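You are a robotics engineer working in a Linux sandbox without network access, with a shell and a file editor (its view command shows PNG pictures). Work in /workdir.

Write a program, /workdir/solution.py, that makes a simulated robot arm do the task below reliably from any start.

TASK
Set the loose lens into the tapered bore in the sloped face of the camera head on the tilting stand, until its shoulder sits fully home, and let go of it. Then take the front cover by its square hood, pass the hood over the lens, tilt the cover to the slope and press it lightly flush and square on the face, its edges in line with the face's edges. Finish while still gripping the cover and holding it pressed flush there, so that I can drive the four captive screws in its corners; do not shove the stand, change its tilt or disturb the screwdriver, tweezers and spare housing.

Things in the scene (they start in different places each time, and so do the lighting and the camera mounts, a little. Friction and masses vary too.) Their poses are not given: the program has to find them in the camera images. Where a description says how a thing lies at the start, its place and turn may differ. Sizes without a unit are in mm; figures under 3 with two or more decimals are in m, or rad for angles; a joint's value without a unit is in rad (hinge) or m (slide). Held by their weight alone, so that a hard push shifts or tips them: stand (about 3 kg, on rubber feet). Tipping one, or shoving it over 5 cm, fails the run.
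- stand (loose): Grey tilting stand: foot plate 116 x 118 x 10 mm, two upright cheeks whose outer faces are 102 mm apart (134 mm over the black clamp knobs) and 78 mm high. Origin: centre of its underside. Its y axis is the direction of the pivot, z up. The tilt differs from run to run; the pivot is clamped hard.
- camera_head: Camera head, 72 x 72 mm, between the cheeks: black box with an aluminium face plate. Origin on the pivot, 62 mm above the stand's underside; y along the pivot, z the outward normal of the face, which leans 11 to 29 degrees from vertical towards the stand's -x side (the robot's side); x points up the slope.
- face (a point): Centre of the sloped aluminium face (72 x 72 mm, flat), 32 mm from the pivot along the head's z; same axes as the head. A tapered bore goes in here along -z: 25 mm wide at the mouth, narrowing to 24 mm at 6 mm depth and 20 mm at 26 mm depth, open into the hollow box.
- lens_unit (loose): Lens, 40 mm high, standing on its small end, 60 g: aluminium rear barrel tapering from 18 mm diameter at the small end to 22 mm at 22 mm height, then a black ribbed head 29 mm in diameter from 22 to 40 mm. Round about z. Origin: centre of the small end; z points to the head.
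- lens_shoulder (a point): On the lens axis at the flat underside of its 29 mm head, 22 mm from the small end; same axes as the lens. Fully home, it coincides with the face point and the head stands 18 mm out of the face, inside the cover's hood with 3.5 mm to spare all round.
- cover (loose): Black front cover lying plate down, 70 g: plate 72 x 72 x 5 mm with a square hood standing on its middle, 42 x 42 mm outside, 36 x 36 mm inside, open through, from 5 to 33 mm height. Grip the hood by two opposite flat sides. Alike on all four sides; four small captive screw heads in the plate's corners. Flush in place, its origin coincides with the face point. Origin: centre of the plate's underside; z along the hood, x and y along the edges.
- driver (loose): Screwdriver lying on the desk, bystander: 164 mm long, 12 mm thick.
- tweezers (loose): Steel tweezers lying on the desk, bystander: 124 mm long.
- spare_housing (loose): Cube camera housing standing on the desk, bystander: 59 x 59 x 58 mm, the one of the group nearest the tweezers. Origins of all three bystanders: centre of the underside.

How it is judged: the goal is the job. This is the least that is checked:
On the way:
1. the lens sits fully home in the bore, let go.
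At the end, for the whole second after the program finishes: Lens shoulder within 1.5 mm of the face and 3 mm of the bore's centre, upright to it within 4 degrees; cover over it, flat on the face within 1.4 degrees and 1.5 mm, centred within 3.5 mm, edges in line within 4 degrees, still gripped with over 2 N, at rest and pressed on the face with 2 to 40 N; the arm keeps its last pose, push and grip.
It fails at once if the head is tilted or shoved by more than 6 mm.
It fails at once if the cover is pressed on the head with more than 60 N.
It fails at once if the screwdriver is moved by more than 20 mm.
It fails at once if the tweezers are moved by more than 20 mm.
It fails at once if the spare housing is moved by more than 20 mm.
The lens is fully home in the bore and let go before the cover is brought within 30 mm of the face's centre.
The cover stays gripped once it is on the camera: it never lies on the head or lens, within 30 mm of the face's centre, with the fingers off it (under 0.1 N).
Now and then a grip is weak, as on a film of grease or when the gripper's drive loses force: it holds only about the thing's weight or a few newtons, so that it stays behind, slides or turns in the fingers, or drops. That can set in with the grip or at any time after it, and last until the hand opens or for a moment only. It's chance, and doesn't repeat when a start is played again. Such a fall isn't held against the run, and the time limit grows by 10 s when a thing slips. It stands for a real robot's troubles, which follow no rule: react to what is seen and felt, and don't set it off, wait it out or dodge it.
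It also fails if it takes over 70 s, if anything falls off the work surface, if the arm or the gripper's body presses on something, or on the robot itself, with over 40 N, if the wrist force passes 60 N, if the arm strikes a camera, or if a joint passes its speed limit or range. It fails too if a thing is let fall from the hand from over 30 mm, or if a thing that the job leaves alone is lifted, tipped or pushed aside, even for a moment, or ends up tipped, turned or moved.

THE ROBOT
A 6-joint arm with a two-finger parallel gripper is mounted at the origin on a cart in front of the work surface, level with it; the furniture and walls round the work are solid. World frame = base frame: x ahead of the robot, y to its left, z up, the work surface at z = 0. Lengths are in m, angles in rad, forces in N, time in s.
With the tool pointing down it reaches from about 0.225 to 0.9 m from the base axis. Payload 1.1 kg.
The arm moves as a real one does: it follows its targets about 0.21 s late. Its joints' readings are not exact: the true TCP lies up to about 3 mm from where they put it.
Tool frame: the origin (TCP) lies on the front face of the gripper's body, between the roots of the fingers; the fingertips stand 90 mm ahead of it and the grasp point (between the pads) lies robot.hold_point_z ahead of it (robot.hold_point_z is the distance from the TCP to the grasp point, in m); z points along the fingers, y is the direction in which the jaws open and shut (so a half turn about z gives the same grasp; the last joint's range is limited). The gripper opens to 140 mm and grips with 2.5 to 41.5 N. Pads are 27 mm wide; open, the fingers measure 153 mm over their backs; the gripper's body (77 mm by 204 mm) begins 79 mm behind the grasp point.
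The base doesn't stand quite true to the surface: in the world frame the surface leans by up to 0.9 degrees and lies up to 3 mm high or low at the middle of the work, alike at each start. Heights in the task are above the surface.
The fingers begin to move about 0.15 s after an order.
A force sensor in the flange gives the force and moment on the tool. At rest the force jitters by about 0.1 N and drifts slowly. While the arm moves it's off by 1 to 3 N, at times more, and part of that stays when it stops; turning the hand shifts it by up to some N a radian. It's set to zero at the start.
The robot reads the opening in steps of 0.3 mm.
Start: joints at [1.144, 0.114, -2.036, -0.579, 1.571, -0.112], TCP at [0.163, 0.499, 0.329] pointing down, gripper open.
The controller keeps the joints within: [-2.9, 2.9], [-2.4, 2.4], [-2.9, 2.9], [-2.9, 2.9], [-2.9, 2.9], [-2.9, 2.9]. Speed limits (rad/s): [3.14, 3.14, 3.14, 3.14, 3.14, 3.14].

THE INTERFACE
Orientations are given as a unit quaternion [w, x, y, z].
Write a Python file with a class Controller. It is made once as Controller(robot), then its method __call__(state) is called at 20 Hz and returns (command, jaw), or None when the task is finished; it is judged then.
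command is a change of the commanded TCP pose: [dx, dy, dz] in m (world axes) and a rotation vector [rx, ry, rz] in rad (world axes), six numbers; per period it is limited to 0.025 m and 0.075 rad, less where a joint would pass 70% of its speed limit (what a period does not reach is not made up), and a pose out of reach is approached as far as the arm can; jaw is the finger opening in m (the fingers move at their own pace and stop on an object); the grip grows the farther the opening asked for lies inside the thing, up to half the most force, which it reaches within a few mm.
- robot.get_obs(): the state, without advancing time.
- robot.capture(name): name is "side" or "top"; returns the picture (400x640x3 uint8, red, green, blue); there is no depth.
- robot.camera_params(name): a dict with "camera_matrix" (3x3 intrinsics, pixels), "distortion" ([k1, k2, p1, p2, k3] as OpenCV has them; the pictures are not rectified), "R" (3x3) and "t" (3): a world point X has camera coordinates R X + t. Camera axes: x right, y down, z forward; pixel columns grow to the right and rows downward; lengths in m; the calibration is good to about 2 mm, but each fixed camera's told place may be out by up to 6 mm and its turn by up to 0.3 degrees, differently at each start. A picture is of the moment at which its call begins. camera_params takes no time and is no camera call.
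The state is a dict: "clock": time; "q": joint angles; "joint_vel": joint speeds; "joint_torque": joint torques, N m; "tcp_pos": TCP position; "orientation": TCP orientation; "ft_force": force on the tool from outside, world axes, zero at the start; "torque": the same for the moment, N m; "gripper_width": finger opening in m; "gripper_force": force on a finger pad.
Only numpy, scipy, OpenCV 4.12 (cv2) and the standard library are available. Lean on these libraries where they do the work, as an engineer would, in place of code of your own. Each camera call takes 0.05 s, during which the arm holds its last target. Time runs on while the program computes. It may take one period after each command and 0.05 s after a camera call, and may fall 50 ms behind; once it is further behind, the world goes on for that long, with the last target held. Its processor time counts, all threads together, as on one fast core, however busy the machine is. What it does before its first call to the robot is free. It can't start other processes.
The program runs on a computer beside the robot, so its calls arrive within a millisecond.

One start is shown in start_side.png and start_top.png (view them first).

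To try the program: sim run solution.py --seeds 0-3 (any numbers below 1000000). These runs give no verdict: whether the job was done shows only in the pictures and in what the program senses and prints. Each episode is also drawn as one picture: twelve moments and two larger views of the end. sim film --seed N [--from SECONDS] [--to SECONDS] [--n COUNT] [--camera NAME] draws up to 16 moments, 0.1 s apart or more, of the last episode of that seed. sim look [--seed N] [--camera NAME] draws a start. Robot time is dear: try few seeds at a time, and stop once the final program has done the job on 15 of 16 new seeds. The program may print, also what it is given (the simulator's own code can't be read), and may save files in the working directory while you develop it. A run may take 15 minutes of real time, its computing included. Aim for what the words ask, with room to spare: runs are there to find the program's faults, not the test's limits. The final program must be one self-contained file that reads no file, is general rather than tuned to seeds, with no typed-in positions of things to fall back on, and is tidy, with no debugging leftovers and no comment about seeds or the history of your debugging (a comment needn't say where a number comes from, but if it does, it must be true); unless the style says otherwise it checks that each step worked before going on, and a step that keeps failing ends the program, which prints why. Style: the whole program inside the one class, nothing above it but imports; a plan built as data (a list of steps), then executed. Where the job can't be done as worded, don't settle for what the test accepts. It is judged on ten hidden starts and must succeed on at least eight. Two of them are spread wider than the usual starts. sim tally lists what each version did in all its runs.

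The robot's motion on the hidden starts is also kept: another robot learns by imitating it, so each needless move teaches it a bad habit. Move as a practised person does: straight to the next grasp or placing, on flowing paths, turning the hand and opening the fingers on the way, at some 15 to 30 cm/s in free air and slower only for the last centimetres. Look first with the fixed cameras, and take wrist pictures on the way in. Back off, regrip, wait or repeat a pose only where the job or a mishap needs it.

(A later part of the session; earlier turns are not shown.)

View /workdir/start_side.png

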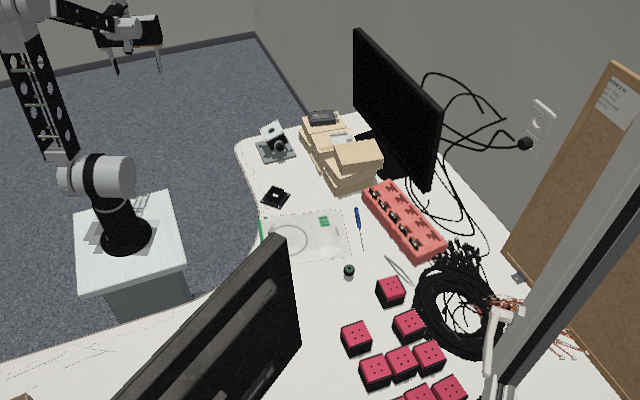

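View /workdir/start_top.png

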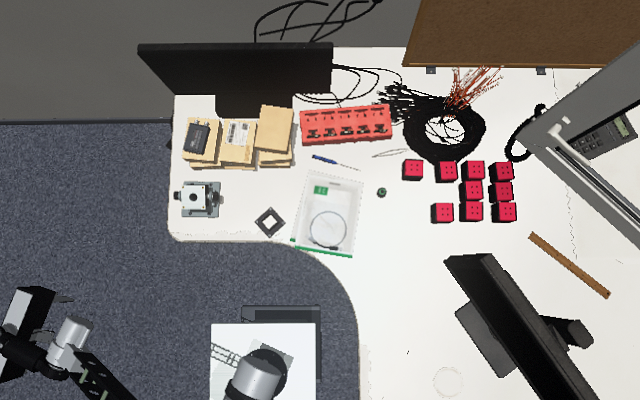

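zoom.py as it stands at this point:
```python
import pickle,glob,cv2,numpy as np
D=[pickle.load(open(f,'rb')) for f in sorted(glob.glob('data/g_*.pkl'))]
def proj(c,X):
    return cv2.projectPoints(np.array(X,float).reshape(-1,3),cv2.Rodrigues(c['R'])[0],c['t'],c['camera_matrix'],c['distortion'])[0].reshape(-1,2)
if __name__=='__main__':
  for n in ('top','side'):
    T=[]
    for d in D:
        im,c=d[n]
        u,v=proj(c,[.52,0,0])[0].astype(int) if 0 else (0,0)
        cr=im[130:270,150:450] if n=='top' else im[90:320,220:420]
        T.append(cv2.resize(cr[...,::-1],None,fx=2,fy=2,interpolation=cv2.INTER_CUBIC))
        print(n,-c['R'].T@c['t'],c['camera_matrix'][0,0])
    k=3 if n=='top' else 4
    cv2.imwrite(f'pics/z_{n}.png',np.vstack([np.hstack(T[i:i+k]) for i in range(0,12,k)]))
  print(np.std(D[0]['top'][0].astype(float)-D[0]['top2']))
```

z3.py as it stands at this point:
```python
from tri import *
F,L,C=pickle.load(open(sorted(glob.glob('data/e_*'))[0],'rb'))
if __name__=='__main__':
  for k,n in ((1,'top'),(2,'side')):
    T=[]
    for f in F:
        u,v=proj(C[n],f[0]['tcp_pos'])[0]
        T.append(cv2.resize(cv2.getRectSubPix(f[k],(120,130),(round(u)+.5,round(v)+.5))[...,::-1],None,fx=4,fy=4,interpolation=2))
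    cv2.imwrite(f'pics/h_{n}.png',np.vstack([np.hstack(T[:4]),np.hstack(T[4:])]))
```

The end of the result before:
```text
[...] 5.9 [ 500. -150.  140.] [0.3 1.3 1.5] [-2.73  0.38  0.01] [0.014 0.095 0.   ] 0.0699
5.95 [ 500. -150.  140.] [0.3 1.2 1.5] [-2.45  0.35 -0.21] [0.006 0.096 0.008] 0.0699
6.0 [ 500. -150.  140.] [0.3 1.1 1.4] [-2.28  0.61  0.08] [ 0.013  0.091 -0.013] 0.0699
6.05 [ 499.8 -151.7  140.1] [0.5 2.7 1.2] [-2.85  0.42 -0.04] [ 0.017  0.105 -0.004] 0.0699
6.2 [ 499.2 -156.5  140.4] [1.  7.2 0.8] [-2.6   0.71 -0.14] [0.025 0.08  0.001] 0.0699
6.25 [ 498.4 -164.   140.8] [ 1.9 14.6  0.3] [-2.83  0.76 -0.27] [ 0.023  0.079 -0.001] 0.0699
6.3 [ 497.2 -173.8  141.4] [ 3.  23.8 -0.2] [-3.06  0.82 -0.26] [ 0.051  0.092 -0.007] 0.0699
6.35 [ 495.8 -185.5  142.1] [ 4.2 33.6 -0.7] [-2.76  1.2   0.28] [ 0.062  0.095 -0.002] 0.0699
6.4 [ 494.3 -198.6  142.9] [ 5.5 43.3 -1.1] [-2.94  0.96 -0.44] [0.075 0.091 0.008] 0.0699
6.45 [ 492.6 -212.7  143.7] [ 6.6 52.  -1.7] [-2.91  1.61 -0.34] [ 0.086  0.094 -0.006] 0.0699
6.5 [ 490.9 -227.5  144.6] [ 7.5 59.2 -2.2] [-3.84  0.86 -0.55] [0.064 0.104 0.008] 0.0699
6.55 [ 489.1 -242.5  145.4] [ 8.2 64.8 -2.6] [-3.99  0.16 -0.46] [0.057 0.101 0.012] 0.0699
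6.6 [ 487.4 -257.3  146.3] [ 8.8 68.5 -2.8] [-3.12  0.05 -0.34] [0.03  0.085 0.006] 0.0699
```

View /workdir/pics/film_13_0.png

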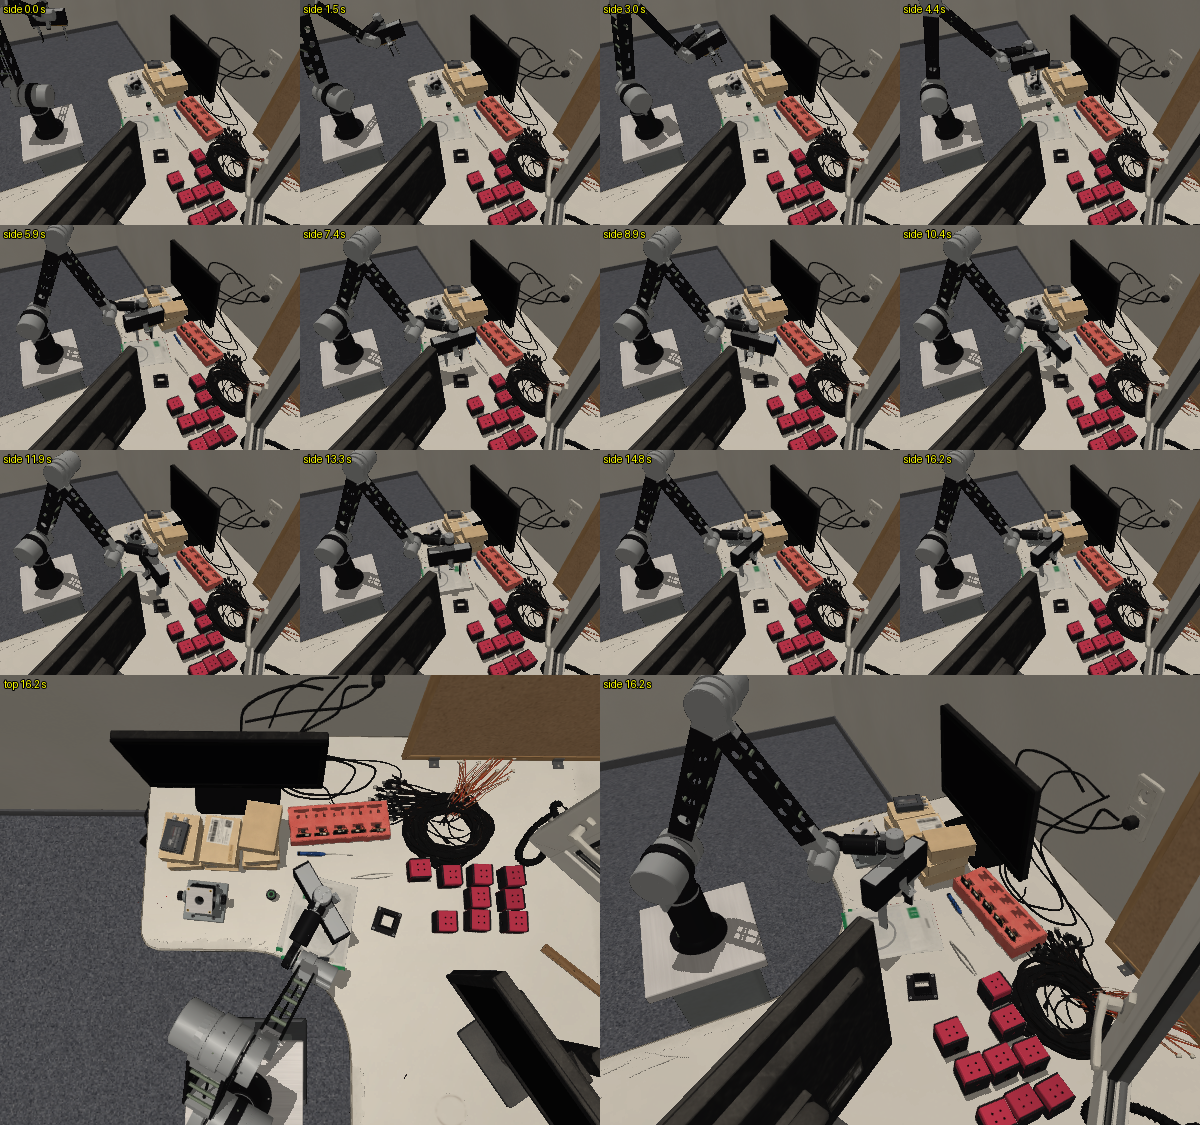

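```bash
cd /workdir; cat > vis.py <<'E'
import itertools
import cv2
import numpy as np
from scipy import ndimage, optimize
from scipy.spatial.transform import Rotation
class V:
    def __init__(self, cams):
        self.cameras={n:dict(c,rvec=cv2.Rodrigues(c['R'])[0].ravel()) for n,c in cams.items()}
        self.shapes=self._make_shapes()
    @staticmethod
    def _box(x, y, z):
        spans = [(-s, s) if np.isscalar(s) else s for s in (x, y, z)]
        return np.array(list(itertools.product(*spans))) / 1000
    @staticmethod
    def _drum(radius, *heights):
        a = np.linspace(0, 2 * np.pi, 24, endpoint=False)
        return np.vstack([np.c_[radius * np.cos(a), radius * np.sin(a), np.full(24, h)] for h in heights]) / 1000
    def _make_shapes(self, H=(18.5,97,-98,20,102,-97,-15)):
        box, drum = self._box, self._drum
        quarters = Rotation.from_euler('z', np.arange(4) * np.pi / 2)
        cover = [q.apply(b) for q in quarters for b in (box((18, 36), 36, (0, 5)), box((18, 21), 21, (0, 33)))]
        uprights = [box(20, 51, (10, 78)), box(18, 68, (44, 80)), box(48, 38, (30, 108))]
        wrist = [drum(34, -95, -200), box((-85, -15), 20, (-50, 15))]
        return {
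            'lens': ([drum(14.5, 22, 40)], [], 1),
            'cover': (cover, [], 1),
            'foot': ([box(58, 59, (0, 10))], uprights, 1),
            'face': ([box(36, 36, (0,))], [], -1),
            'bore': ([drum(12.5, 0)], [], 1),
            'lid': ([box(H[0], H[1], (H[2],))], wrist, -1),
            'body': ([box(H[3], H[4], (H[5], H[6]))], wrist+[box(H[0]+6, H[1]+6, (H[2],))], 1),
        }
    def _project(self, name, points):
        c = self.cameras[name]
        local = np.reshape(points, (-1, 3)) @ c['R'].T + c['t']
        xy=local[:,:2]/local[:,2:]
        r2=(xy**2).sum(1,keepdims=True)
        return xy*(1+c['distortion'][0]*r2)*c['camera_matrix'][0,0]+c['camera_matrix'][:2,2]
    def _unproject(self, name, pixel, height):
        c = self.cameras[name]
        xy = cv2.undistortPoints(np.reshape(pixel, (1, 1, 2)).astype(float), c['camera_matrix'], c['distortion'])
        eye, ray = -c['R'].T @ c['t'], c['R'].T @ np.append(xy, 1)
        return eye + ray * (height - eye[2]) / ray[2]
    def _outline(self, name, shape, pose):
        parts, masks, sign = self.shapes[shape]
        pos, rot = pose
        hulls = []
        for part in parts + masks:
            px = self._project(name, pos + rot.apply(part))
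            order = cv2.convexHull(px.astype(np.float32), returnPoints=False).ravel()
            side = np.roll(px[order], -1, 0) - px[order]
            length = np.linalg.norm(side, axis=1)
            hulls.append((part[order], px[order], side[:, ::-1] * (1, -1) / length[:, None], length))
        points, normals = [], []
        for corners, _, outward, length in hulls[:len(parts)]:
            ends = np.r_[0, np.cumsum(length)]
            at = np.interp(np.arange(0.5, ends[-1]), ends, np.arange(len(ends)))
            i, share = at.astype(int), (at % 1)[:, None]
            points.append(corners[i] * (1 - share) + np.roll(corners, -1, 0)[i] * share)
            normals.append(outward[i])
        points, normals = np.vstack(points), np.vstack(normals)
        beside = self._project(name, pos + rot.apply(points)) + normals
        free = np.ones(len(points), bool)
        for _, px, outward, _ in hulls:
            free &= (beside @ outward.T > (px * outward).sum(1)).any(1)
        return points[free], sign * normals[free]
    @staticmethod
    def _sample(image, px):
        return cv2.remap(image, px.astype(np.float32), None, cv2.INTER_LINEAR, borderMode=cv2.BORDER_REPLICATE)
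    def _trace(self, name, model):
        """returns outline list, normals"""
        outlines = [self._outline(name, shape, pose) for shape, pose in model]
        return [o[0] for o in outlines], np.vstack([o[1] for o in outlines])
    def _pixels(self, name, model, points):
        return self._project(name, np.vstack([pos + rot.apply(p) for (_, (pos, rot)), p in zip(model, points)]))
    def _slide(self, name, image, model, reach):
        points, normals = self._trace(name, model)
        px = self._pixels(name, model, points)
        shifts = np.mgrid[-reach:reach + 1, -reach:reach + 1].reshape(2, -1).T
        px = px + shifts[:, None]
        rise = self._sample(image, px + 1.2*normals) - self._sample(image, px - 1.2*normals)
        scores = np.tanh(rise / 70).mean(1)
        return scores.max(), shifts[scores.argmax()].astype(float)
    def _edges(self, image, px, normals):
        steps = np.arange(-2.5, 2.6, 0.25)
        profile = self._sample(image, px[:, None] + steps[:, None] * normals[:, None])
        rise, steps = profile[:, 4:] - profile[:, :-4], steps[2:-2]
        best, peak = rise.argmax(1), rise.max(1)
        mass = np.clip(rise - 0.4 * peak[:, None], 0, None) * (abs(steps - steps[best, None]) < 1.1) + 1e-9
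        weight = np.clip((peak - 12) / 30, 0, 1) * (abs(steps[best]) < 1.8)
        return px + normals * ((mass @ steps) / mass.sum(1))[:, None], weight
    def _fit(self, images, build, guess, spread, reach):
        names, count = list(images), len(guess)
        x = np.concatenate([guess] + [np.append(self._slide(n, images[n], build(guess), reach)[1], 0) for n in names])
        prior, scale = x.copy(), np.r_[spread, [3, 3, 0.1] * len(names)]
        def predict(x):
            model = build(x[:count])
            return [self._pixels(n, model, points) + view[:2] + view[2] * normals
                    for n, (points, normals), view in zip(names, traces, x[count:].reshape(-1, 3))]
        def misfit(x):
            errors = [((px - edge) * normals).sum(1) * weight / 0.3 for px, (_, normals), (edge, weight) in zip(predict(x), traces, edges)]
            return np.concatenate(errors + [(x - prior) / scale])
        for _ in range(3):
            traces = [self._trace(n, build(x[:count])) for n in names]
            edges = [self._edges(images[n], px, t[1]) for n, px, t in zip(names, predict(x), traces)]
            x = optimize.least_squares(misfit, x, x_scale=scale, loss='cauchy', f_scale=1.5, max_nfev=6, ftol=1e-3).x
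        support = [np.mean((weight > 0.3) & (abs(((px - edge) * t[1]).sum(1)) < 0.7)) for px, t, (edge, weight) in zip(predict(x), traces, edges)]
        self.dbg=dict(zip(names,zip(predict(x),edges,traces)))
        return x[:count], dict(zip(names, x[count:].reshape(-1, 3)[:, :2])), dict(zip(names, support))
    def _stand_model(self, face, yaw, tilt):
        turn = Rotation.from_euler('z', yaw)
        head = Rotation.from_euler('ZY', [yaw, -tilt])
        foot = face - head.apply([0, 0, 0.032]) - (0, 0, 0.062)
        return [('face', (face, head)), ('bore', (face, head)), ('foot', (foot, turn))]
    def _spots(self, image, rings, height, count):
        c=self.cameras['top']
        mm = 1000 * ((-c['R'].T @ c['t'])[2] - height) / c['camera_matrix'][0, 0]*1.02
        radius = np.hypot(*np.mgrid[-20:21, -20:21]) * mm
        bright, dark = [], []
        for inner, outer, sign in rings:
            kernel = ((radius >= inner) & (radius <= outer)).astype(np.float32)
            (bright if sign > 0 else dark).append(cv2.filter2D(image, -1, kernel / kernel.sum()))
        score = np.min(bright, 0) - np.max(dark, 0)
        rows, cols = np.nonzero((score == cv2.dilate(score, np.ones((11, 11)))) & (score > 40))
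        spots = [self._unproject('top', (cols[i], rows[i]), height) for i in np.argsort(-score[rows, cols])]
        return [s for s in spots if 0.25 < np.hypot(*s[:2]) < 0.88][:count]
E
cat > t1.py <<'E'
from zoom import *
from vis import *
import time
def draw(im,dbg,w=32,k=6):
    px,(e,wt),_=dbg; c=np.round((px.min(0)+px.max(0))/2).astype(int)
    im=cv2.copyMakeBorder(im,99,99,99,99,0)
    o=cv2.resize(im[c[1]-w+99:c[1]+w+99,c[0]-w+99:c[0]+w+99,::-1],None,fx=k,fy=k,interpolation=2)
    for p,q in zip(px,wt): cv2.circle(o,tuple(np.round((p-c+w+.5)*k-.5).astype(int)),1,(0,255,0) if q>.3 else (0,0,255),-1)
    return o
if __name__=='__main__':
  T=[]
  for d in D:
    v=V({n:d[n][1] for n in('top','side')}); I={n:d[n][0][...,0].astype(np.float32) for n in('top','side')}
    t=time.process_time()
    for nm,rings,h,mk,gs,sp in [('stand',[(0,10,-1),(17,30,1)],.092,lambda p,x:v._stand_model(p,*x),[(y,.35) for y in np.arange(-.8,.81,.1)],(.2,.2)),
      ('cover',[(0,10,1),(24,33,-1),(54,60,1)],.005,lambda p,x:[('cover',(p-(0,0,.005),Rotation.from_euler('z',x[0])))],[(y,) for y in np.arange(0,1.57,.13)],(.2,)),
      ('lens',[(0,13,-1),(20,27,1)],.031,lambda p,x:[('lens',(p-(0,0,.031),Rotation.identity()))],[()],())]:
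        R=[]
        for p in v._spots(I['top'],rings,h,3):
            (s,sh),g=max(((v._slide('top',I['top'],mk(p,g),2),g) for g in gs),key=lambda a:a[0][0])
            R.append((s,p,g))
        s,p,g=max(R,key=lambda a:a[0])
        x,sh,su=v._fit(I,lambda x:mk(p,x),np.array(g),sp,6)
        x,sh,su=v._fit(I,lambda x:mk(p,x),x,sp,6)
        print(nm,np.round([r[0] for r in R],2),p.round(3),np.degrees(x).round(1),[a.round(1) for a in sh.values()],np.round(list(su.values()),2))
        if nm=='stand':
            T+=[draw(d[n][0],v.dbg[n],30,5) for n in I]
            print('    single',[np.degrees(v._fit({n:I[n]},lambda x:mk(p,x),x,sp,6)[0]).round(1) for n in I])
    print(time.process_time()-t)
  cv2.imwrite('pics/a.png',np.vstack([np.hstack(T[i:i+6]) for i in range(0,24,6)]))
E
python3 t1.py
cat > t2.py <<'E'
from t1 import *
from z3 import F,C
v=V(C);T=[]
for k,n in ((1,'top'),(2,'side')):
  for f in F:
    s=f[0];pose=(s['tcp_pos'],Rotation.from_quat(s['orientation'],scalar_first=True))
    t=time.process_time()
    print(n,v._fit({n:f[k][...,0].astype(np.float32)},lambda x:[('lid',pose),('body',pose)],np.zeros(0),(),5)[1:],time.process_time()-t)
    T.append(draw(f[k],v.dbg[n],48,5))
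cv2.imwrite('pics/b.png',np.vstack([np.hstack(T[i:i+4]) for i in range(0,16,4)]))
E
python3 t2.py
```

View /workdir/pics/a.png

View /workdir/pics/b.png

```text
stand [0.85 0.11 0.25] [0.535 0.126 0.092] [-5.5 23.6] [array([-0.2,  0.4]), array([-3.2,  0.8])] [0.96 0.72]
    single [array([-5.6, 23.7]), array([-4.8, 23.3])]
cover [0.95 0.37 0.47] [ 0.488 -0.399  0.005] [71.] [array([-0.5, -0. ]), array([-2.8,  0.8])] [1.   0.96]
lens [0.96 0.66 0.82] [ 0.559 -0.067  0.031] [] [array([-0.2, -0.5]), array([-2.1,  0.1])] [0.78 1.  ]
0.48596628500000016
stand [0.17 0.76 0.28] [0.521 0.171 0.092] [-2.8 20.8] [array([-0.3, -0.4]), array([-1.2, -1.6])] [0.91 0.79]
    single [array([-3.1, 20.8]), array([-2.2, 20.4])]
cover [0.96 0.52 0.42] [ 0.561 -0.06   0.005] [77.4] [array([-1.8, -0.3]), array([-1.6, -2.8])] [0.96 0.99]
lens [0.96 0.79 0.65] [ 0.617 -0.272  0.031] [] [array([-0.5, -0.5]), array([-0.9, -2.1])] [1.   0.97]
0.569973786
stand [0.17 0.89 0.26] [0.503 0.151 0.092] [21.4 16.6] [array([-0.1,  0.6]), array([2.5, 1.8])] [0.98 0.82]
    single [array([21.2, 17.2]), array([21.7, 15.5])]
cover [0.98 0.45 0.4 ] [0.5   0.004 0.005] [79.6] [array([ 0.8, -0.1]), array([3.4, 2.5])] [0.93 0.99]
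lens [0.97 0.84 0.73] [ 0.451 -0.458  0.031] [] [array([ 0.4, -0.2]), array([4.7, 4.8])] [1.   0.83]
0.5722362320000003
stand [0.81 0.12 0.23] [0.527 0.111 0.092] [10.9 12.6] [array([0.3, 0. ]), array([0.9, 0.1])] [0.99 0.74]
    single [array([11. , 12.7]), array([10.8, 12.5])]
cover [0.97 0.36 0.48] [ 0.404 -0.392  0.005] [46.4] [array([-0.8, -0.4]), array([ 0.8, -1.2])] [1.   0.68]
lens [0.99 0.89 0.67] [ 0.432 -0.001  0.031] [] [array([-0.3,  0. ]), array([ 1. , -0.2])] [1. 1.]
0.5695614039999999
stand [0.8  0.12 0.14] [0.504 0.14  0.092] [-3.5 19.9] [array([ 0.1, -0.2]), array([0.4, 0.2])] [0.95 0.71]
    single [array([-4. , 19.9]), array([-2.4, 19.7])]
cover [0.96 0.37 0.39] [ 0.413 -0.374  0.005] [30.3] [array([-0.3,  0.4]), array([1.6, 1.6])] [1.   0.77]
lens [0.98 0.77 0.64] [ 0.51  -0.065  0.031] [] [array([ 0.1, -0.5]), array([1.5, 0.6])] [1. 1.]
0.5735419319999999
stand [0.72 0.14 0.17] [0.466 0.162 0.092] [ 2.6 11.3] [array([ 0.2, -0.3]), array([-1.3, -1.6])] [0.96 0.84]
    single [array([ 2.4, 11.5]), array([ 3.3, 10.8])]
cover [0.96 0.34 0.38] [ 0.573 -0.394  0.005] [14.6] [array([-0.1, -0.4]), array([ 0.7, -0.5])] [0.98 0.97]
lens [0.86 0.98 0.66] [ 0.571 -0.076  0.031] [] [array([-0.4,  0.3]), array([-0.9, -1.1])] [1.   0.97]
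0.5915196319999998
stand [0.79 0.26 0.1 ] [0.493 0.18  0.092] [ 5.5 26.2] [array([0.1, 0.3]), array([ 1. , -1.5])] [0.97 0.88]
    single [array([ 5.3, 26.1]), array([ 6.3, 26.6])]
cover [0.92 0.34 0.43] [ 0.47  -0.027  0.005] [25.4] [array([0.7, 0.1]), array([ 1.1, -1.6])] [1.   0.99]
lens [0.95 0.77 0.72] [ 0.417 -0.443  0.031] [] [array([ 0.3, -0.3]), array([ 1. , -1.8])] [1. 1.]
0.559661256
stand [0.86 0.11 0.21] [0.535 0.129 0.092] [ 0.9 17.1] [array([0.4, 0.7]), array([-2.5, -0.2])] [0.93 0.74]
    single [array([ 0.8, 17.5]), array([ 1.1, 16. ])]
cover [0.97 0.47 0.38] [ 0.477 -0.001  0.005] [60.2] [array([0.8, 0.4]), array([-2.1,  0.2])] [1. 1.]
lens [0.98 0.83 0.71] [ 0.489 -0.461  0.031] [] [array([1. , 0.1]), array([-1.5,  2.1])] [0.88 0.98]
0.5931836239999999
stand [0.86 0.11 0.16] [0.479 0.216 0.092] [17. 25.] [array([0. , 0.3]), array([0.7, 1.5])] [0.95 0.98]
    single [array([16.9, 24.8]), array([17.3, 25.2])]
cover [0.96 0.46 0.45] [ 0.458 -0.411  0.005] [65.4] [array([-0.1,  0.4]), array([1.2, 2.3])] [0.97 0.99]
lens [0.81 0.68 0.98] [ 0.465 -0.039  0.031] [] [array([ 0.3, -0.3]), array([1.5, 1.6])] [1. 1.]
0.5506247650000002
stand [0.85 0.13 0.13] [0.499 0.17  0.092] [-1.3 18.5] [array([-0.6, -0. ]), array([-1.7, -2. ])] [0.95 0.8 ]
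    single [array([-1.6, 18.5]), array([-0.3, 18.6])]
cover [0.96 0.46 0.41] [ 0.442 -0.377  0.005] [67.2] [array([0.2, 0.2]), array([-1.3, -0.7])] [0.94 0.99]
lens [0.97 0.66 0.83] [0.556 0.054 0.031] [] [array([0.3, 0.5]), array([-1.7, -1.1])] [1.   0.97]
0.3716082030000001
stand [0.87 0.19 0.11] [0.501 0.209 0.092] [16.4 23.3] [array([0.2, 0.5]), array([-5. ,  0.3])] [0.96 0.97]
    single [array([16.2, 23.3]), array([16.7, 23.2])]
cover [0.96 0.46 0.39] [0.491 0.06  0.005] [68.9] [array([ 0.3, -0.2]), array([-4.3,  0.4])] [0.99 0.97]
lens [0.98 0.84 0.6 ] [ 0.459 -0.363  0.031] [] [array([ 0.7, -0.3]), array([-3.6,  2.2])] [1.   0.95]
0.3752708880000002
stand [0.71 0.11 0.16] [0.513 0.23  0.092] [-4.3 11.7] [array([-0.3,  0.1]), array([ 1.5, -2.4])] [0.84 0.87]
    single [array([-4.4, 11.1]), array([-3.8, 12.5])]
cover [0.95 0.44 0.44] [ 0.377 -0.477  0.005] [34.2] [array([-1.2, -0.8]), array([ 4.6, -3.5])] [0.99 0.77]
lens [0.99 0.78 0.65] [0.473 0.049 0.031] [] [array([0.2, 0. ]), array([ 2.2, -1.9])] [1.   0.97]
0.36900824400000065
top ({'top': array([-1.88420355, -3.09232807])}, {'top': np.float64(0.6274509803921569)}) 0.017588286000000064
top ({'top': array([-0.06028944, -2.51605052])}, {'top': np.float64(0.628)}) 0.01635089100000009
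top ({'top': array([ 0.47921385, -2.57372719])}, {'top': np.float64(0.7350427350427351)}) 0.015033885000000025
top ({'top': array([ 0.2854387 , -2.11005368])}, {'top': np.float64(0.7315436241610739)}) 0.011598970999999958
top ({'top': array([ 0.24117227, -1.60931891])}, {'top': np.float64(0.7619047619047619)}) 0.017000753000000035
top ({'top': array([-1.78882894, -3.74877309])}, {'top': np.float64(0.2108843537414966)}) 0.014730856999999986
top ({'top': array([ 0.4112037 , -1.09346269])}, {'top': np.float64(0.7901785714285714)}) 0.01301850399999993
top ({'top': array([-0.09337788, -1.72295223])}, {'top': np.float64(0.8898678414096917)}) 0.015015739000000083
side ({'side': array([-0.60879214, -1.14068969])}, {'side': np.float64(0.5637860082304527)}) 0.014103687999999837
side ({'side': array([-0.9902659 , -0.28057498])}, {'side': np.float64(0.7798165137614679)}) 0.015396172999999846
side ({'side': array([-0.52174058, -0.27020117])}, {'side': np.float64(0.8654708520179372)}) 0.01390283400000003
side ({'side': array([-0.72631856,  0.06667524])}, {'side': np.float64(0.8931623931623932)}) 0.014667890999999988
side ({'side': array([-0.80503046,  0.27296333])}, {'side': np.float64(0.7992277992277992)}) 0.015005551999999867
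side ({'side': array([-1.26644014,  0.25539923])}, {'side': np.float64(0.7938931297709924)}) 0.014675769999999977
side ({'side': array([-1.51388926, -0.11001699])}, {'side': np.float64(0.65625)}) 0.01335865699999994
side ({'side': array([-0.4350825 , -0.22940258])}, {'side': np.float64(0.7788461538461539)}) 0.015511394999999872
```

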